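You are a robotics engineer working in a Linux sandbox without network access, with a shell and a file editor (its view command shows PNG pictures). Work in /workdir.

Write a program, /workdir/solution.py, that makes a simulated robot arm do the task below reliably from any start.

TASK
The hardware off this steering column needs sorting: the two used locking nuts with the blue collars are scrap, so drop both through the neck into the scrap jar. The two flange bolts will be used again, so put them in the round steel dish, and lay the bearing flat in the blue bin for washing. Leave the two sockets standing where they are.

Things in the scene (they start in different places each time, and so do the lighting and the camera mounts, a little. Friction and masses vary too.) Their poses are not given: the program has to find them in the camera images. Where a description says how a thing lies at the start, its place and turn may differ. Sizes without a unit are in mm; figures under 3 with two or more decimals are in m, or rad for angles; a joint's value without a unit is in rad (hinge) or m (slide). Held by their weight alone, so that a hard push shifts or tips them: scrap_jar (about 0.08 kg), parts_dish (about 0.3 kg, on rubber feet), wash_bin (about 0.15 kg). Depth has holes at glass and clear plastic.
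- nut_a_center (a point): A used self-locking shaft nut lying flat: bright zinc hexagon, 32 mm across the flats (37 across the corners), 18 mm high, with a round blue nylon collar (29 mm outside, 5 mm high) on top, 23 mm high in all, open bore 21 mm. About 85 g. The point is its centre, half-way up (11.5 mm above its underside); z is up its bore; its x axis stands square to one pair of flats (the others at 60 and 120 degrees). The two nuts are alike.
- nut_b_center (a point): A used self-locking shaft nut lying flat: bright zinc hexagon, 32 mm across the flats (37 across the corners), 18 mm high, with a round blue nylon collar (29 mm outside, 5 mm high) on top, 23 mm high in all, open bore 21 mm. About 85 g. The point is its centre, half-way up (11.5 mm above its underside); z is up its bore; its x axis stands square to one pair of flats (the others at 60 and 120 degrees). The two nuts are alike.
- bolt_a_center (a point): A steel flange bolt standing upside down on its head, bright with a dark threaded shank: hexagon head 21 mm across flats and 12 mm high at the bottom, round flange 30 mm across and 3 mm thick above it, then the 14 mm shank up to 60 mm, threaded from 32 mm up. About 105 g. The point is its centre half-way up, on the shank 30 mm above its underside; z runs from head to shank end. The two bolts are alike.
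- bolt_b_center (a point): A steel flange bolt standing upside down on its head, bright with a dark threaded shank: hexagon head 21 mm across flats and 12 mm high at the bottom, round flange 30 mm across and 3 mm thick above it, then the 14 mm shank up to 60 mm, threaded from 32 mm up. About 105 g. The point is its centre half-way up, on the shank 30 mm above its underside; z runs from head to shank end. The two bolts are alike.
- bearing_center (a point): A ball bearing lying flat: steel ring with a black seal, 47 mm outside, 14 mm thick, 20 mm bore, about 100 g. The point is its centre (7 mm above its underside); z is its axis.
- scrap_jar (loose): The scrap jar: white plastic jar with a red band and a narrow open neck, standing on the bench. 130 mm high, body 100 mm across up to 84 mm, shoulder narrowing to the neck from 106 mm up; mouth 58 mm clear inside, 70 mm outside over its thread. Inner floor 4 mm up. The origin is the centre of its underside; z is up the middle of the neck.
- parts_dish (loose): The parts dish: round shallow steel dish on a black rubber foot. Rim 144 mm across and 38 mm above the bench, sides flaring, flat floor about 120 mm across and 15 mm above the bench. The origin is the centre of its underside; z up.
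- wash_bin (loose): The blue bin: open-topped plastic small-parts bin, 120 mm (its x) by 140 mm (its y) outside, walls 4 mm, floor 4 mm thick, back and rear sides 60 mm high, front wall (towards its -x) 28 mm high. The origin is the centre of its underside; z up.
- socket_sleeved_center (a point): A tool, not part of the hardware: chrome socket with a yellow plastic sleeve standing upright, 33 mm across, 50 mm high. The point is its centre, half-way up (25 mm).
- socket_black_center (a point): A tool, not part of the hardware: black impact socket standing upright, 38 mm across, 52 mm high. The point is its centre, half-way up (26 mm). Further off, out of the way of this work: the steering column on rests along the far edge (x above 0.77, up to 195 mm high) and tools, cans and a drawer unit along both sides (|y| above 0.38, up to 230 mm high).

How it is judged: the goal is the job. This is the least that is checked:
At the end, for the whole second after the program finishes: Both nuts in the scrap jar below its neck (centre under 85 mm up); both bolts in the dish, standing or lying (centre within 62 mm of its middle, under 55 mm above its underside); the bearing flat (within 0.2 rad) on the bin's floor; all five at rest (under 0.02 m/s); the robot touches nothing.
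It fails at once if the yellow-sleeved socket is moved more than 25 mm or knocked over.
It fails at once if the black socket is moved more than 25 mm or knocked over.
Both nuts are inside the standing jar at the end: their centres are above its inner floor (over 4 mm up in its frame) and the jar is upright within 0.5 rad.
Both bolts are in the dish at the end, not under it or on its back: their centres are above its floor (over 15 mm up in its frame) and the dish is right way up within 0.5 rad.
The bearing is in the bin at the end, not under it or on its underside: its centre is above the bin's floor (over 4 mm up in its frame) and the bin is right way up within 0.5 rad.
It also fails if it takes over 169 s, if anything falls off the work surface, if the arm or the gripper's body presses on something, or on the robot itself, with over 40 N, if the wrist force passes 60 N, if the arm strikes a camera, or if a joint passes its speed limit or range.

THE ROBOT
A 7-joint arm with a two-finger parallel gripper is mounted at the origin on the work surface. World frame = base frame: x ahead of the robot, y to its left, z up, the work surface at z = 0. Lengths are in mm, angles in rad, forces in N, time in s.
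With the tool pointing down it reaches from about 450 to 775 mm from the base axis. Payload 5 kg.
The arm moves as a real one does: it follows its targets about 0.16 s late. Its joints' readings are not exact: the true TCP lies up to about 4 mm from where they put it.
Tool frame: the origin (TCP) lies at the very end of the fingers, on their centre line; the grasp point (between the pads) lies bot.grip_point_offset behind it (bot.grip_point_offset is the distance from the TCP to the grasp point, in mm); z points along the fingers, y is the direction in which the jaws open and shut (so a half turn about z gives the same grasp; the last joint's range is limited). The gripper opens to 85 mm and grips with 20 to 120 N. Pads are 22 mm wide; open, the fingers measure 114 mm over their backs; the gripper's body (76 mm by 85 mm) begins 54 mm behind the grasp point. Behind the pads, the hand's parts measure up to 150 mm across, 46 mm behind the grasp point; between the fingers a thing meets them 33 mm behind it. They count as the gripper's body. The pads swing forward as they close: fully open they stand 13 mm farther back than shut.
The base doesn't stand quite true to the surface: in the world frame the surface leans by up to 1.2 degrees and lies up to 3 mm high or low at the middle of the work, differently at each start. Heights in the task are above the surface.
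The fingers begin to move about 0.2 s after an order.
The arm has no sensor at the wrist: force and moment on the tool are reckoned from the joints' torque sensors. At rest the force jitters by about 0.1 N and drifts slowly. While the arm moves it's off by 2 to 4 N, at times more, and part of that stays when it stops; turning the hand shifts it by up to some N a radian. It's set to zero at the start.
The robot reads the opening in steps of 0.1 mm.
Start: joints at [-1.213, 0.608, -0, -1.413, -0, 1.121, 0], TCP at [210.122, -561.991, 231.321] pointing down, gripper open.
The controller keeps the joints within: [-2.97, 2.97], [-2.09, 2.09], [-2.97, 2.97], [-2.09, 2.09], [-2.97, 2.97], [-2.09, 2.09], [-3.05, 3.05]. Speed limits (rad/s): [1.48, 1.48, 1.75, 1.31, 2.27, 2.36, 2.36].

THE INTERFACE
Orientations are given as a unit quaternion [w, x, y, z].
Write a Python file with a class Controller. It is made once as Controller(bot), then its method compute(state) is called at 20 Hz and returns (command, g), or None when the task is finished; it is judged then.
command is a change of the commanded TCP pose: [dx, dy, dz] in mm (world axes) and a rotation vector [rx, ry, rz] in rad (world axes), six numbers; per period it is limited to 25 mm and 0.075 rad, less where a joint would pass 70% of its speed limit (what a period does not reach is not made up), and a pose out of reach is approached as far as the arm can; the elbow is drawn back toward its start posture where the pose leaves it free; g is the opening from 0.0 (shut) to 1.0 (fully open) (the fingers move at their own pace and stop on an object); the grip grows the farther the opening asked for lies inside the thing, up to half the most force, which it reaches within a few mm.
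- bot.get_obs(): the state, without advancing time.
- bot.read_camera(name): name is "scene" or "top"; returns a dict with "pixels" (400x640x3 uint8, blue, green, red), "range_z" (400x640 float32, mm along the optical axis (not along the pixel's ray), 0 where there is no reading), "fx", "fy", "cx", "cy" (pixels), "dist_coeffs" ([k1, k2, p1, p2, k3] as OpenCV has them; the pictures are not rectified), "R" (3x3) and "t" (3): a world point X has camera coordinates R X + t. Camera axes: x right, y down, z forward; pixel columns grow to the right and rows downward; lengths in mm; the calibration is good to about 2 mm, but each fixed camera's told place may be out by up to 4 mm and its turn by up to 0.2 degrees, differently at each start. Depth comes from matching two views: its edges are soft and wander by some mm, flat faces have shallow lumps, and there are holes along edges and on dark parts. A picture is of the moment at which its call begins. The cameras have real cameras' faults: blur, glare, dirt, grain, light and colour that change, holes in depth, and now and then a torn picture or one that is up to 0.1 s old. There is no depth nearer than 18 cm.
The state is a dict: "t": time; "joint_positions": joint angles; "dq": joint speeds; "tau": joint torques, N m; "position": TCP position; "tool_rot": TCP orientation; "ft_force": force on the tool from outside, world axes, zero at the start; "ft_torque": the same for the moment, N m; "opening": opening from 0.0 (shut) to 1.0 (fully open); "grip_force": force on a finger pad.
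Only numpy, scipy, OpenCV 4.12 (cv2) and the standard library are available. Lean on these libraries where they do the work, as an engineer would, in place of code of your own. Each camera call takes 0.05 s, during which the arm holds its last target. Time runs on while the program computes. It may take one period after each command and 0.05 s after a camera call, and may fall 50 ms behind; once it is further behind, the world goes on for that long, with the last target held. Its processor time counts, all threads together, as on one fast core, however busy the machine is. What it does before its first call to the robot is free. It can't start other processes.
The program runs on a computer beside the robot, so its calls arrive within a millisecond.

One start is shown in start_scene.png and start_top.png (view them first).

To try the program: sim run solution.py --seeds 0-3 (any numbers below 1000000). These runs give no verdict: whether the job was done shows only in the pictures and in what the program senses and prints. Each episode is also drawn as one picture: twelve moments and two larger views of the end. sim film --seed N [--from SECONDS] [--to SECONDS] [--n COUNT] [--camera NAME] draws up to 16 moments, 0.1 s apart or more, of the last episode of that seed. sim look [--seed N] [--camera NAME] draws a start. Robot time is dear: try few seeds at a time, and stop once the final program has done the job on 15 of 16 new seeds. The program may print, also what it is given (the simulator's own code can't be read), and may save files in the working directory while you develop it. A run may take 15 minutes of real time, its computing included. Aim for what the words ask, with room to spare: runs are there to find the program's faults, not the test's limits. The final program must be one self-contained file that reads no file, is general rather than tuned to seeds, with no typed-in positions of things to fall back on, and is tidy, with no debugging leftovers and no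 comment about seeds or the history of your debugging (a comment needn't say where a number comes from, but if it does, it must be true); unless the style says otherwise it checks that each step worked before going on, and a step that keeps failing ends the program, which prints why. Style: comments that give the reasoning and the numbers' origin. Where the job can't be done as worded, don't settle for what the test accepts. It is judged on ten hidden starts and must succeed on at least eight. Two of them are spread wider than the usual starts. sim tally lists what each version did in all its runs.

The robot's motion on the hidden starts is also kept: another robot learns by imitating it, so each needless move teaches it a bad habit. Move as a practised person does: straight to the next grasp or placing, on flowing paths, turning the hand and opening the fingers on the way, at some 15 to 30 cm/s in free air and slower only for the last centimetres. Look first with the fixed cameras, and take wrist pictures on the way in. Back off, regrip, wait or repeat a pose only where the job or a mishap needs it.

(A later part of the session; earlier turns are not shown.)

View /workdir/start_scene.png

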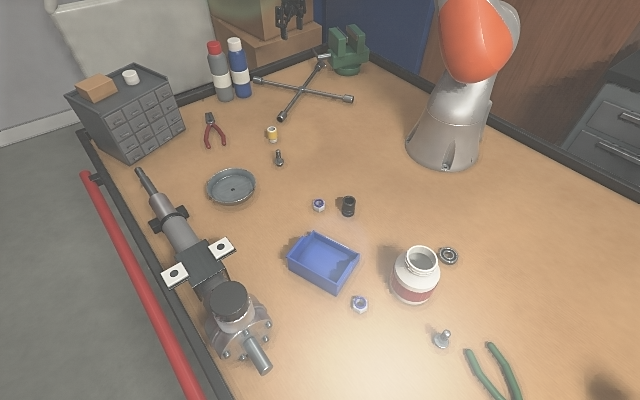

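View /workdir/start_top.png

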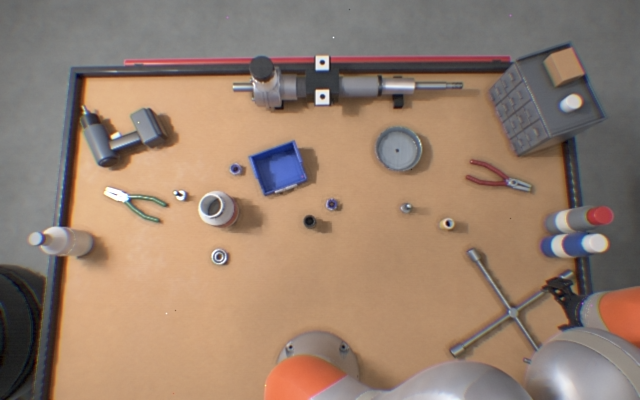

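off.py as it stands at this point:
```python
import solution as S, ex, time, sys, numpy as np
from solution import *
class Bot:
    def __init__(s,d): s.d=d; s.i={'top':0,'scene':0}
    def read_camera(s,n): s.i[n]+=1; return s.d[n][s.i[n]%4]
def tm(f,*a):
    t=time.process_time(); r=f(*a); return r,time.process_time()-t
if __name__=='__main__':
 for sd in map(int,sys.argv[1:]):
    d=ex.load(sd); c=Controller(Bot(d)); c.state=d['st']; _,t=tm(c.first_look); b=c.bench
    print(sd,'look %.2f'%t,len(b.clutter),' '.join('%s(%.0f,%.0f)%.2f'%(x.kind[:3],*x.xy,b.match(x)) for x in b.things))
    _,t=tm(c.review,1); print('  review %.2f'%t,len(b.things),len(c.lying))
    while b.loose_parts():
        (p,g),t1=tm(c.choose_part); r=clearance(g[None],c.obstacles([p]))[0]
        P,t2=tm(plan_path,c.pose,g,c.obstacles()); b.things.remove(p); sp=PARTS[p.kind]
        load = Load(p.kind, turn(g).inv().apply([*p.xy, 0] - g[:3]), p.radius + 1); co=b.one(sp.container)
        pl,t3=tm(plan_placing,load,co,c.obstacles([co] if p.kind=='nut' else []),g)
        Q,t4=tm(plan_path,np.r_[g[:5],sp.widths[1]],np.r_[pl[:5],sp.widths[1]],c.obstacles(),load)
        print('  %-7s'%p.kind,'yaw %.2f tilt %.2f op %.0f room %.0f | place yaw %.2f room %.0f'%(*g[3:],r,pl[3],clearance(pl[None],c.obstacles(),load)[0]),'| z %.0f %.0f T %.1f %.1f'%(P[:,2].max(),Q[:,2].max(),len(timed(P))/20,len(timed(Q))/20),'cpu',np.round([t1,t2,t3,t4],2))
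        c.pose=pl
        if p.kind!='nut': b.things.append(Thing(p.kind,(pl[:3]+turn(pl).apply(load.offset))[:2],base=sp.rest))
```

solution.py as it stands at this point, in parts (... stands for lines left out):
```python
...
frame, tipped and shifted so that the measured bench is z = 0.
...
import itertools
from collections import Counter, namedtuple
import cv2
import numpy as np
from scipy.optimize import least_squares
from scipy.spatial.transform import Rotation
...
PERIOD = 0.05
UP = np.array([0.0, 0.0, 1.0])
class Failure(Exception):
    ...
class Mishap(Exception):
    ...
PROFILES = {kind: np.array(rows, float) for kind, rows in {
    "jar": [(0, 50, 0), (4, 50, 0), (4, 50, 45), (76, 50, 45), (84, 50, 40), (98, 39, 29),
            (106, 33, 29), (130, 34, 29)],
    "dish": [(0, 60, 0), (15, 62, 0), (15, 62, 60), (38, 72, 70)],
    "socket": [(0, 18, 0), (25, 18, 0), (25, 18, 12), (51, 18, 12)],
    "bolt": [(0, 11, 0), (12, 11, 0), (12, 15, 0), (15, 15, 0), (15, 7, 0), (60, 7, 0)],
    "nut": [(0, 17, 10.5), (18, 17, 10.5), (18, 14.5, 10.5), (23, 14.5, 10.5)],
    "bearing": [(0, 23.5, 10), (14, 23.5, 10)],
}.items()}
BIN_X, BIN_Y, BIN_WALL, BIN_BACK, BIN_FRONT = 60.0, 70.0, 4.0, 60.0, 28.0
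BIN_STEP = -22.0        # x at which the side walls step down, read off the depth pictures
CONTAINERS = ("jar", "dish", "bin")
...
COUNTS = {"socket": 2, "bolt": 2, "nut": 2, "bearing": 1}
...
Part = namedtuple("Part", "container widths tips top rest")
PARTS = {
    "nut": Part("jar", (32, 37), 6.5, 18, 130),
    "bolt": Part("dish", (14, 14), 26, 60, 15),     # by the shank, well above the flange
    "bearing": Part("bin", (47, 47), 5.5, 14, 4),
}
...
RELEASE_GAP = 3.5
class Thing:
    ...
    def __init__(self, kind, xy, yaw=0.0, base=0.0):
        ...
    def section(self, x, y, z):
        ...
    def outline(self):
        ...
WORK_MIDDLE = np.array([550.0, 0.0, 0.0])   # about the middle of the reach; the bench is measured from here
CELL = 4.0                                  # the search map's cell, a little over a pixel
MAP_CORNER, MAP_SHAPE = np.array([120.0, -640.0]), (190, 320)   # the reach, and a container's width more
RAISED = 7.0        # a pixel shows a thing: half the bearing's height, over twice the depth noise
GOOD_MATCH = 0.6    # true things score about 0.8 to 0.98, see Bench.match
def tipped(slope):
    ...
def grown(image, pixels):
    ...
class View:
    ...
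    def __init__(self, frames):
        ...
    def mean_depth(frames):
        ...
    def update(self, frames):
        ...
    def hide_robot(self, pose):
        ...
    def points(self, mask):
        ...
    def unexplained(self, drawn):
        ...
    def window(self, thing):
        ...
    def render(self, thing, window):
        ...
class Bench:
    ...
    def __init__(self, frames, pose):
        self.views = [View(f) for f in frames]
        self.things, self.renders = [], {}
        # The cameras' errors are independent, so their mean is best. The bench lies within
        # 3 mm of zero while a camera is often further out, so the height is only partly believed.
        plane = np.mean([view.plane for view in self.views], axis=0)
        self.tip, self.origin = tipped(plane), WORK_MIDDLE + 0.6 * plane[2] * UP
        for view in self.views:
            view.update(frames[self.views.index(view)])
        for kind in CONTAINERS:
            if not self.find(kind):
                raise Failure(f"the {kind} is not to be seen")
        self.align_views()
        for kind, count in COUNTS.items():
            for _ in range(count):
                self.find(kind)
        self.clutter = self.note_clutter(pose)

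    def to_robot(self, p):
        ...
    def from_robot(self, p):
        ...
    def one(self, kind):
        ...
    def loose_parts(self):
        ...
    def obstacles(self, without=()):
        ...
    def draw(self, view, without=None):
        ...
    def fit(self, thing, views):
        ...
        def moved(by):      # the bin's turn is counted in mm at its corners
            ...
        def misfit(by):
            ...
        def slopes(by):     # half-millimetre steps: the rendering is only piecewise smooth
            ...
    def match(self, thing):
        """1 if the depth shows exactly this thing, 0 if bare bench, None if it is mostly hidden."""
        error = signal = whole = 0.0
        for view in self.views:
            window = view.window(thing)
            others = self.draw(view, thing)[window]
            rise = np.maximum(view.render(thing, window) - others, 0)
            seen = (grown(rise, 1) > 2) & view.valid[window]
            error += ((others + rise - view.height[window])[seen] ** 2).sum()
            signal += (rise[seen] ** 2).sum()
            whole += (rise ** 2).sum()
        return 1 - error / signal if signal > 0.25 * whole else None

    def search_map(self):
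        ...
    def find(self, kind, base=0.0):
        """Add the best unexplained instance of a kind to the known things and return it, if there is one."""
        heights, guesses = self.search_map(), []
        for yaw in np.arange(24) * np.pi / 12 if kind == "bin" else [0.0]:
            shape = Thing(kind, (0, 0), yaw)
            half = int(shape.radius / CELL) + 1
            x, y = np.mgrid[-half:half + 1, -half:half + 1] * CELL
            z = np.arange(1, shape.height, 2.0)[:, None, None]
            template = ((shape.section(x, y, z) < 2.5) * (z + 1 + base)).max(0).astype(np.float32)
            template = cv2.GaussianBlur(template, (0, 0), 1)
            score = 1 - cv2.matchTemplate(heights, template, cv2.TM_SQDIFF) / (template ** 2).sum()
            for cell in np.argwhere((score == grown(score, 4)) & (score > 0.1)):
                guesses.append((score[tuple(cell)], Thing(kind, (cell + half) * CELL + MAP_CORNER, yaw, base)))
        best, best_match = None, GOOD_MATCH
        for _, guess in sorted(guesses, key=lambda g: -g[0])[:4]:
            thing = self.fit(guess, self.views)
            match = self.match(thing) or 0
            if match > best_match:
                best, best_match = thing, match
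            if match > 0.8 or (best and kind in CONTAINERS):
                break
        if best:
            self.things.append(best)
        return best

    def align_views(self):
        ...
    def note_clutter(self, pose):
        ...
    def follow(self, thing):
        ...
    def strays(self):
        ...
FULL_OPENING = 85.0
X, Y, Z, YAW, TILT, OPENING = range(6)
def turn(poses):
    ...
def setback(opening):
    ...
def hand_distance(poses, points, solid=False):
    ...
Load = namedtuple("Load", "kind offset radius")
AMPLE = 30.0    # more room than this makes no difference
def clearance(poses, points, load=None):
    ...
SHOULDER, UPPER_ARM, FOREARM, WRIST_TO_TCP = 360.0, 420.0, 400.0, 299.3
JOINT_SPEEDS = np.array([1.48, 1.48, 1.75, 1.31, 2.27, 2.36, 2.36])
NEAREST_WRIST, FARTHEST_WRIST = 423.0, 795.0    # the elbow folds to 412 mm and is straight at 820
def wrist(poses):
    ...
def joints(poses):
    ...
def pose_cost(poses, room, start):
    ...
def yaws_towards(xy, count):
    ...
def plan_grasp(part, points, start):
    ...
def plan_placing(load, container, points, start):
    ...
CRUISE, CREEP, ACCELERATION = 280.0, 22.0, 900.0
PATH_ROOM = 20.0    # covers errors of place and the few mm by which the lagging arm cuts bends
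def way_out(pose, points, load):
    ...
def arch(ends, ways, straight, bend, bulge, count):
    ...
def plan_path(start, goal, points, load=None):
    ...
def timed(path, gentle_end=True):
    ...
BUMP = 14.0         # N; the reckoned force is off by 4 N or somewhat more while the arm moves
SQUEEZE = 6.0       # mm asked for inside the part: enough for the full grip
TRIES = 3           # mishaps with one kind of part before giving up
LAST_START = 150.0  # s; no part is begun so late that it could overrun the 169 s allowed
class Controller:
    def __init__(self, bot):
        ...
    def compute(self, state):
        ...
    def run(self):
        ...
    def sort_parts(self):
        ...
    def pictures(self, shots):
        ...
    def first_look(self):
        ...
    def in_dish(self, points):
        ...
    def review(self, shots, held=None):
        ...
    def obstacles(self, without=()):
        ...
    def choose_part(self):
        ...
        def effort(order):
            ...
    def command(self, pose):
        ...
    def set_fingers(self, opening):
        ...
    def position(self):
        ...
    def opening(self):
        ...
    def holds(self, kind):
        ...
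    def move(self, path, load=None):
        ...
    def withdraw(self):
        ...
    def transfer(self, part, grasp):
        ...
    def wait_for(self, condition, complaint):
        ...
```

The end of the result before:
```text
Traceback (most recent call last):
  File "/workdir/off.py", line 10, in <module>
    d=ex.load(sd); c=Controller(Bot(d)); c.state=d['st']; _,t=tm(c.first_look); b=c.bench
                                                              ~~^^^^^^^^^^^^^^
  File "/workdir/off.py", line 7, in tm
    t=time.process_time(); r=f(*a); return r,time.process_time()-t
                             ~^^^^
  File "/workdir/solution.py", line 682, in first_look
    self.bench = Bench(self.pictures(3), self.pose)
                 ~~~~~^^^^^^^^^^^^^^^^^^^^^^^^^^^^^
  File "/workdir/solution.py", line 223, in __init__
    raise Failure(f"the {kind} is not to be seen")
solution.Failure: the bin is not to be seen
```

```bash
cd /workdir; wc -l solution.py; export OMP_NUM_THREADS=1 OPENBLAS_NUM_THREADS=1; cat > t5.py <<'E'
from off import *
om=Bench.match
def m(s,t):
    r=om(s,t); print('   ',t.kind,np.round(t.xy),round(t.yaw,2),r); return r
Bench.match=m
ims=[]
osm=Bench.search_map
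def sm(s):
    h=osm(s); ims.append(h); return h
Bench.search_map=sm
d=ex.load(0)
try: Bench([d['top'][:3],d['scene'][:3]],np.array([210,-560,230,0,0,85.]))
except Failure as e: print(e)
cv2.imwrite('m.png',cv2.resize(np.clip(ims[2]*3,0,255).astype(np.uint8),None,fx=4,fy=4,interpolation=0))
E
python3 t5.py
```

View /workdir/m.png

```text
849 solution.py
    jar [ 539. -359.] 0.0 0.95616204
    dish [545. 207.] 0.0 0.89079887
    bin [ 314. -537.] 2.1 0.26847363
    bin [ 258. -442.] 5.25 0.24182379
    bin [539. 531.] 2.62 0.18029743
    bin [ 539. -522.] 5.81 0.1795311
the bin is not to be seen
```

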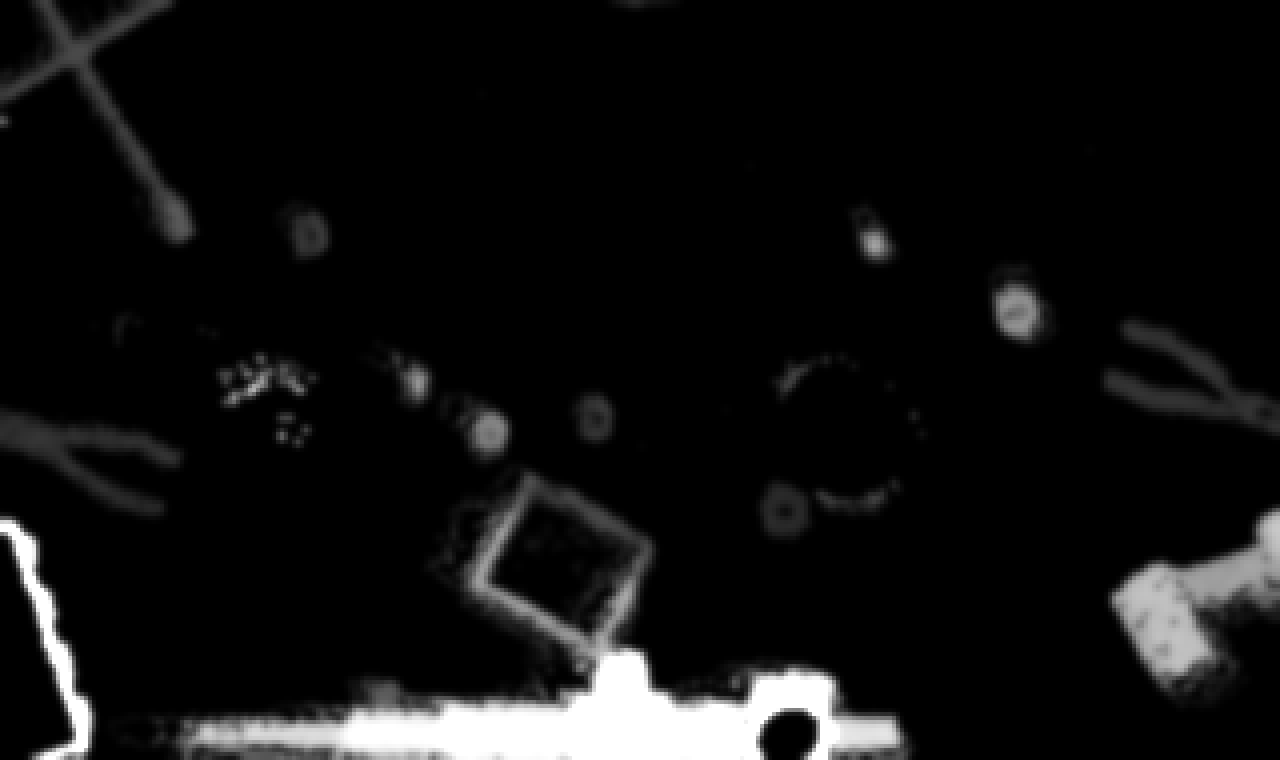

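```bash
cd /workdir; python3 - <<'E'
s=open('solution.py').read()
s=s.replace("""            template = cv2.GaussianBlur(template, (0, 0), 1)
            score = 1 - cv2.matchTemplate(heights, template, cv2.TM_SQDIFF) / (template ** 2).sum()
""","""            footprint = grown((template > 0).astype(np.float32), 1)     # so that neighbours do not count
            template = cv2.GaussianBlur(template, (0, 0), 1)
            score = 1 - cv2.matchTemplate(np.minimum(heights, 1.5 * template.max()), template, cv2.TM_SQDIFF,
                                          mask=footprint) / (template ** 2).sum()
""")
s=s.replace("""        for view in self.views:
            view.update(frames[self.views.index(view)])
""","")
open('solution.py','w').write(s)
E
export OMP_NUM_THREADS=1 OPENBLAS_NUM_THREADS=1; python3 off.py $(seq 0 11)
```

```text
0 look 1.96 2538 jar(537,-360)0.99 dis(547,207)0.96 bin(683,-79)0.76 soc(430,375)0.98 soc(550,-151)0.88 bol(363,233)0.94 bol(498,-224)0.94 nut(536,-46)0.94 nut(352,-333)0.94 bea(630,143)0.95
  review 0.09 10 0
  nut     yaw -1.16 tilt 0.00 op 63 room 30 | place yaw -1.16 room 12 | z 235 163 T 2.0 1.6 cpu [0.02 0.   0.   0.  ]
  bolt    yaw -1.09 tilt 0.00 op 40 room 30 | place yaw -1.09 room 20 | z 154 122 T 1.4 2.3 cpu [0.02 0.   0.01 0.01]
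  bolt    yaw -1.03 tilt 0.00 op 40 room 30 | place yaw -1.03 room 17 | z 121 90 T 1.8 1.4 cpu [0.01 0.01 0.01 0.01]
  bearing yaw -0.98 tilt 0.00 op 73 room 16 | place yaw -1.18 room 9 | z 96 87 T 1.4 1.8 cpu [0.01 0.01 0.01 0.01]
  nut     yaw -1.15 tilt 0.00 op 63 room 30 | place yaw -1.15 room 12 | z 51 169 T 1.4 2.0 cpu [0. 0. 0. 0.]
1 look 1.87 2572 jar(642,316)0.99 dis(488,-263)0.95 bin(618,95)0.91 soc(364,-215)0.98 soc(563,-146)0.91 bol(457,270)0.97 bol(467,161)0.98 nut(377,231)0.96 nut(577,-89)0.94 bea(381,-328)0.86
  review 0.09 10 0
  bearing yaw -1.91 tilt 0.00 op 73 room 16 | place yaw -0.65 room 9 | z 229 125 T 2.0 2.8 cpu [0.03 0.   0.01 0.02]
  bolt    yaw -0.60 tilt 0.00 op 40 room 30 | place yaw -0.60 room 18 | z 89 122 T 1.6 2.3 cpu [0.02 0.02 0.01 0.01]
  nut     yaw -1.22 tilt 0.00 op 63 room 14 | place yaw -1.22 room 12 | z 105 170 T 1.6 2.4 cpu [0.01 0.01 0.   0.01]
  nut     yaw -1.18 tilt 0.00 op 63 room 18 | place yaw -1.18 room 12 | z 159 167 T 2.2 2.1 cpu [0.01 0.   0.   0.01]
  bolt    yaw -1.20 tilt 0.00 op 40 room 30 | place yaw -1.20 room 15 | z 160 159 T 1.9 3.0 cpu [0.   0.01 0.01 0.01]
2 look 1.82 2476 jar(695,-9)0.99 dis(511,283)0.97 bin(614,-320)0.92 soc(579,151)0.99 soc(401,-325)0.89 bol(388,450)0.98 bol(530,91)0.96 nut(474,-203)0.95 nut(418,-247)0.95 bea(525,16)0.93
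  review 0.10 10 0
  nut     yaw -1.60 tilt 0.00 op 63 room 19 | place yaw -1.60 room 12 | z 241 170 T 2.4 2.2 cpu [0.02 0.   0.   0.  ]
  bearing yaw -1.57 tilt 0.00 op 73 room 30 | place yaw -1.15 room 9 | z 156 104 T 1.8 2.1 cpu [0.02 0.01 0.01 0.01]
  nut     yaw -1.07 tilt 0.00 op 63 room 30 | place yaw -1.07 room 12 | z 76 168 T 1.6 2.0 cpu [0.01 0.01 0.   0.  ]
  bolt    yaw -1.03 tilt 0.00 op 40 room 20 | place yaw -1.03 room 20 | z 157 90 T 1.7 1.4 cpu [0.01 0.   0.01 0.01]
  bolt    yaw -1.01 tilt 0.00 op 40 room 30 | place yaw -1.01 room 17 | z 112 95 T 1.8 1.5 cpu [0.   0.01 0.01 0.01]
3 look 1.78 2525 jar(506,359)0.99 dis(636,-263)0.94 bin(684,3)0.88 soc(498,93)0.97 soc(413,198)0.89 bol(334,295)0.97 bol(572,40)0.98 nut(463,-204)0.96 nut(543,-140)0.93 bea(491,-315)0.94
  review 0.09 10 0
  bearing yaw -1.24 tilt 0.00 op 73 room 26 | place yaw -0.66 room 9 | z 241 105 T 2.4 2.2 cpu [0.02 0.   0.01 0.01]
  bolt    yaw -0.60 tilt 0.00 op 40 room 25 | place yaw -0.60 room 18 | z 79 111 T 1.4 1.9 cpu [0.02 0.01 0.01 0.01]
  nut     yaw -0.52 tilt 0.00 op 63 room 30 | place yaw -0.52 room 12 | z 92 170 T 1.5 2.7 cpu [0.01 0.01 0.   0.  ]
  bolt    yaw -0.48 tilt 0.00 op 40 room 30 | place yaw -0.48 room 17 | z 156 162 T 1.6 3.4 cpu [0.01 0.   0.01 0.01]
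  nut     yaw -0.42 tilt 0.00 op 63 room 30 | place yaw -0.42 room 12 | z 104 170 T 1.9 2.9 cpu [0.   0.01 0.   0.  ]
4 look 1.77 2579 jar(659,75)0.99 dis(501,207)0.96 bin(589,-278)0.89 soc(670,183)0.98 soc(416,-192)0.90 bol(486,-30)0.97 bol(323,-292)0.96 nut(535,313)0.94 nut(497,37)0.96 bea(455,123)0.92
  review 0.09 10 0
  bolt    yaw -1.13 tilt 0.00 op 40 room 30 | place yaw -1.13 room 20 | z 224 122 T 2.0 2.7 cpu [0.02 0.   0.01 0.01]
  nut     yaw -1.47 tilt 0.00 op 63 room 19 | place yaw -1.47 room 12 | z 92 167 T 1.4 1.9 cpu [0.02 0.01 0.   0.  ]
  nut     yaw -1.39 tilt 0.00 op 63 room 27 | place yaw -1.39 room 12 | z 157 168 T 1.7 1.7 cpu [0.01 0.01 0.   0.01]
  bolt    yaw -1.40 tilt 0.00 op 40 room 30 | place yaw -1.40 room 17 | z 160 141 T 1.8 1.9 cpu [0.01 0.01 0.01 0.01]
  bearing yaw -2.00 tilt 0.00 op 73 room 18 | place yaw -2.44 room 10 | z 100 106 T 1.4 2.4 cpu [0.   0.02 0.01 0.02]
5 look 1.82 2585 jar(499,-277)0.99 dis(697,31)0.96 bin(606,244)0.91 soc(373,167)0.96 soc(411,-360)0.88 bol(587,101)0.98 bol(564,-35)0.99 nut(376,-304)0.94 nut(443,-55)0.96 bea(375,444)0.95
  review 0.09 10 0
  nut     yaw -0.68 tilt 0.00 op 63 room 19 | place yaw -0.68 room 12 | z 242 168 T 2.1 1.5 cpu [0.02 0.   0.   0.02]
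  nut     yaw -0.66 tilt 0.00 op 63 room 30 | place yaw -0.66 room 12 | z 157 165 T 1.8 1.8 cpu [0.02 0.   0.   0.  ]
  bolt    yaw -0.59 tilt 0.00 op 40 room 30 | place yaw -0.59 room 18 | z 164 87 T 1.9 1.4 cpu [0.01 0.01 0.01 0.01]
  bolt    yaw -0.63 tilt 0.00 op 40 room 25 | place yaw -0.36 room 16 | z 94 123 T 1.4 1.7 cpu [0.01 0.01 0.01 0.02]
  bearing yaw -0.33 tilt 0.00 op 73 room 30 | place yaw 0.52 room 10 | z 129 85 T 2.9 1.9 cpu [0.   0.01 0.01 0.  ]
6 look 1.81 2564 jar(568,-235)0.99 dis(690,-82)0.95 bin(610,298)0.88 soc(399,378)0.98 soc(443,48)0.91 bol(508,132)0.97 bol(456,234)0.95 nut(495,-135)0.93 nut(340,-401)0.96 bea(585,-56)0.95
  review 0.09 10 0
  nut     yaw -1.13 tilt 0.00 op 63 room 30 | place yaw -1.13 room 12 | z 227 167 T 1.8 1.9 cpu [0.03 0.   0.   0.01]
  nut     yaw -1.07 tilt 0.00 op 63 room 30 | place yaw -1.07 room 12 | z 158 176 T 1.5 1.6 cpu [0.02 0.01 0.   0.02]
  bearing yaw -0.63 tilt 0.00 op 73 room 17 | place yaw -0.35 room 10 | z 154 105 T 1.6 2.2 cpu [0.01 0.   0.01 0.01]
  bolt    yaw -0.33 tilt 0.00 op 40 room 30 | place yaw -0.33 room 20 | z 89 122 T 1.6 2.2 cpu [0.01 0.01 0.01 0.  ]
  bolt    yaw -0.28 tilt 0.00 op 40 room 30 | place yaw -0.28 room 17 | z 124 152 T 1.9 2.2 cpu [0.   0.01 0.01 0.01]
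7 look 1.76 2536 jar(602,-344)0.99 dis(620,318)0.98 bin(600,-50)0.92 soc(483,172)0.98 soc(385,-216)0.90 bol(408,-401)0.97 bol(439,390)0.96 nut(535,226)0.96 nut(440,-46)0.94 bea(557,97)0.96
  review 0.09 10 0
  bolt    yaw -1.18 tilt 0.00 op 40 room 30 | place yaw -1.18 room 20 | z 242 122 T 1.9 3.4 cpu [0.02 0.   0.01 0.01]
  bolt    yaw -1.14 tilt 0.00 op 40 room 30 | place yaw -1.14 room 17 | z 122 91 T 1.8 1.4 cpu [0.02 0.01 0.01 0.01]
  nut     yaw -1.60 tilt 0.00 op 63 room 17 | place yaw -1.60 room 12 | z 98 170 T 1.5 3.0 cpu [0.01 0.01 0.   0.01]
  bearing yaw -1.56 tilt 0.00 op 73 room 30 | place yaw -1.02 room 9 | z 163 91 T 2.5 1.6 cpu [0.01 0.   0.   0.02]
  nut     yaw -1.04 tilt 0.00 op 63 room 30 | place yaw -1.04 room 12 | z 53 170 T 1.4 2.2 cpu [0.   0.   0.   0.01]
8 look 1.74 2579 jar(707,77)0.98 dis(614,-333)0.94 bin(556,189)0.93 soc(386,301)0.97 soc(379,-219)0.89 bol(443,103)0.97 bol(442,-134)0.98 nut(481,-209)0.95 nut(439,242)0.91 bea(470,-46)0.90
  review 0.08 10 0
  bolt    yaw -1.23 tilt 0.00 op 40 room 30 | place yaw -1.23 room 20 | z 230 100 T 2.6 1.8 cpu [0.02 0.   0.01 0.01]
  nut     yaw -1.21 tilt 0.00 op 63 room 20 | place yaw -1.21 room 12 | z 92 170 T 1.6 2.2 cpu [0.02 0.01 0.   0.01]
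  bearing yaw -1.17 tilt 0.00 op 73 room 30 | place yaw -1.01 room 11 | z 158 94 T 2.1 1.9 cpu [0.01 0.   0.01 0.01]
  nut     yaw -0.96 tilt 0.00 op 63 room 30 | place yaw -0.96 room 12 | z 66 169 T 1.4 2.1 cpu [0.01 0.01 0.   0.01]
  bolt    yaw -0.97 tilt 0.00 op 40 room 18 | place yaw -0.97 room 17 | z 161 160 T 2.1 2.8 cpu [0.   0.   0.01 0.02]
9 look 1.82 2527 jar(598,-264)0.99 dis(643,329)0.97 bin(674,-118)0.90 soc(425,-334)0.98 soc(501,46)0.86 bol(360,265)0.98 bol(551,-113)0.98 nut(386,361)0.94 nut(461,194)0.97 bea(448,-215)0.93
  review 0.09 10 0
  bearing yaw -1.25 tilt 0.00 op 73 room 30 | place yaw -1.24 room 9 | z 225 89 T 2.5 1.8 cpu [0.02 0.   0.01 0.01]
  nut     yaw -1.20 tilt 0.00 op 63 room 30 | place yaw -1.20 room 12 | z 103 170 T 2.2 2.6 cpu [0.02 0.01 0.   0.  ]
  bolt    yaw -1.13 tilt 0.00 op 40 room 25 | place yaw -1.13 room 20 | z 155 122 T 1.5 2.4 cpu [0.01 0.   0.01 0.  ]
  bolt    yaw -1.10 tilt 0.00 op 40 room 30 | place yaw -1.10 room 17 | z 137 109 T 2.2 2.0 cpu [0.01 0.01 0.01 0.  ]
  nut     yaw -1.12 tilt 0.00 op 63 room 30 | place yaw -1.12 room 12 | z 113 170 T 1.9 3.2 cpu [0.   0.01 0.   0.  ]
10 look 1.78 2570 jar(555,-307)0.99 dis(607,270)0.96 bin(611,32)0.90 soc(482,122)0.97 soc(415,207)0.92 bol(576,-92)0.95 bol(455,-41)0.97 nut(415,388)0.94 nut(406,-128)0.96 bea(399,-344)0.94
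  review 0.09 10 0
  bearing yaw -1.24 tilt 0.00 op 73 room 30 | place yaw -0.88 room 10 | z 232 111 T 2.0 2.5 cpu [0.02 0.   0.01 0.01]
  bolt    yaw -0.89 tilt 0.00 op 40 room 30 | place yaw -0.89 room 19 | z 90 119 T 1.6 2.0 cpu [0.02 0.01 0.01 0.  ]
  nut     yaw -0.85 tilt 0.00 op 63 room 30 | place yaw -0.85 room 12 | z 102 170 T 1.8 3.4 cpu [0.01 0.01 0.   0.01]
  nut     yaw -0.84 tilt 0.00 op 63 room 30 | place yaw -0.84 room 12 | z 157 165 T 1.9 1.9 cpu [0.01 0.   0.   0.01]
  bolt    yaw -0.83 tilt 0.00 op 40 room 18 | place yaw -0.38 room 15 | z 158 149 T 1.7 2.4 cpu [0.   0.   0.01 0.02]
11 look 1.85 2603 jar(558,-116)0.99 dis(557,-318)0.92 bin(567,197)0.92 soc(453,345)0.96 soc(373,-207)0.86 bol(366,-265)0.97 bol(462,-165)0.94 nut(483,11)0.93 nut(447,-74)0.93 bea(521,318)0.95
  review 0.10 10 0
  bolt    yaw -1.16 tilt 0.00 op 40 room 21 | place yaw -1.16 room 18 | z 232 94 T 2.2 1.6 cpu [0.03 0.   0.01 0.01]
  nut     yaw -0.97 tilt 0.00 op 63 room 15 | place yaw -0.97 room 12 | z 152 177 T 2.1 1.6 cpu [0.02 0.03 0.   0.02]
  bearing yaw -0.92 tilt 0.00 op 73 room 21 | place yaw -0.73 room 10 | z 163 96 T 2.5 1.6 cpu [0.01 0.   0.01 0.02]
  nut     yaw -0.64 tilt 0.00 op 63 room 30 | place yaw -0.64 room 12 | z 83 173 T 1.6 1.6 cpu [0.01 0.01 0.   0.01]
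  bolt    yaw 0.06 tilt 0.00 op 40 room 18 | place yaw 0.06 room 17 | z 160 99 T 1.5 1.6 cpu [0.   0.01 0.01 0.01]
```

```bash
cd /workdir; cat > wrap.txt <<'E'

import pickle, time
_C=Controller
class Controller(_C):
    def __init__(s,bot):
        super().__init__(bot); s.log=[]; s.shots=[]; s.ev=[]
    def pictures(s,n):
        f=super().pictures(n); s.shots.append((s.bot.get_obs(),s.pose.copy(),[[dict(x,pixels=x['pixels'] if i==0 else None) for i,x in enumerate(c)] for c in f])); return f
    def compute(s,st):
        r=super().compute(st); s.log.append(dict(st,cmd=s.pose.copy(),sent=s.sent[0] if s.bench else None))
        if r is None:
            k=int(abs(s.shots[0][2][0][0]['t'][0])*1e4); pickle.dump((s.log,s.shots,s.ev),open('data/r_%d.pkl'%k,'wb')); print('data/r_%d.pkl'%k)
        return r
    def review(s,shots,held=None):
        old={t:t.xy.copy() for t in s.bench.things}; t0=time.process_time()
        super().review(shots,held)
        ch=[(t.kind,'new' if t not in old else np.round(t.xy-old[t],1)) for t in s.bench.things if t not in old or (t.xy!=old[t]).any()]+[(t.kind,'gone') for t in old if t not in s.bench.things]
        print('  review %.2f'%(time.process_time()-t0),ch,[(np.round(np.median(p,0)),len(p)) for p in s.lying],[(t.kind,None if (m:=s.bench.match(t)) is None else round(float(m),2)) for t in s.bench.things if t.base>0] if shots>1 else '')
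    def move(s,path,load=None):
        t0=s.state['t']; o=s.opening(); f=s.state['grip_force']; n=len(s.log)
        yield from super().move(path,load)
        F=np.array([l['ft_force'] for l in s.log[n:]]); F=np.linalg.norm(F-F[0],axis=1).max()
        s.ev.append((t0,s.state['t'],load and load.kind,path[0],path[-1],o))
        if load: print('%5.1f %-7s T%.1f open %.1f->%.1f grip %.0f->%.0f F%.1f tilt %.2f'%(t0,load.kind,s.state['t']-t0,o,s.opening(),f,s.state['grip_force'],F,path[0][4]))
        elif F>7: print('  free move F',round(F,1))
E
cat > go.sh <<'E'
cat solution.py wrap.txt > dbg.py; sim run dbg.py --seeds $1 | tee last.log | grep -v -e 'data/r_' -e '^  printed'
python3 - <<'P'
import re,os
t=open('last.log').read()
for b in re.split(r'(?m)^(?=seed \d+:)',t):
    m=re.match(r'seed (\d+):.*?(data/r_\d+.pkl)',b,re.S)
    if m: os.rename(m[2],'data/run%s.pkl'%m[1])
P
E
time bash go.sh 0-1
```

```text
seed 0: ran (27.02 s, 1.52 s of it while the program computed)
  peaks (forces smoothed over 0.04 s; joint_speed as a share of its limit): {'wrist_N': 23.06, 'joint_speed': 0.57}
    nut: the hand met something on its way
      review 0.16 [] [] []
      7.2 bolt    T2.4 open 12.4->12.4 grip 58->58 F14.2 tilt 0.00
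      review 0.26 [('bolt', array([-0.1, -3.7])), ('nut', 'new')] [] 
     12.1 bolt    T1.5 open 12.4->12.3 grip 56->58 F10.7 tilt 0.00
      review 0.21 [] [] 
    bearing: the hand met something on its way
      review 0.18 [] [] [('bolt', 0.96), ('bolt', 0.95)]
    nut: the hand met something on its way
      review 0.32 [('nut', 'new')] [] [('bolt', 0.91), ('bolt', 0.94)]
    nut: the fingers did not close on it
      review 0.17 [] [] [('bolt', 0.91), ('bolt', 0.95)]
    stopped: 3 tries at a nut went wrong
seed 1: ran (20.74 s, 1.19 s of it while the program computed)
  peaks (forces smoothed over 0.04 s; joint_speed as a share of its limit): {'wrist_N': 25.46, 'joint_speed': 0.45}
    bearing: the hand met something on its way
      review 0.14 [] [] []
    bolt: the fingers did not close on it
      review 0.19 [] [] []
    bolt: the fingers did not close on it
      review 0.18 [] [] []
    bolt: the fingers did not close on it
      review 0.20 [] [] []
    stopped: 3 tries at a bolt went wrong
seed 0 drawn, picture: /workdir/pics/film_20_0.png
seed 1 drawn, picture: /workdir/pics/film_20_1.png
2 run

real	1m0.888s
user	0m0.080s
sys	0m0.032s
```

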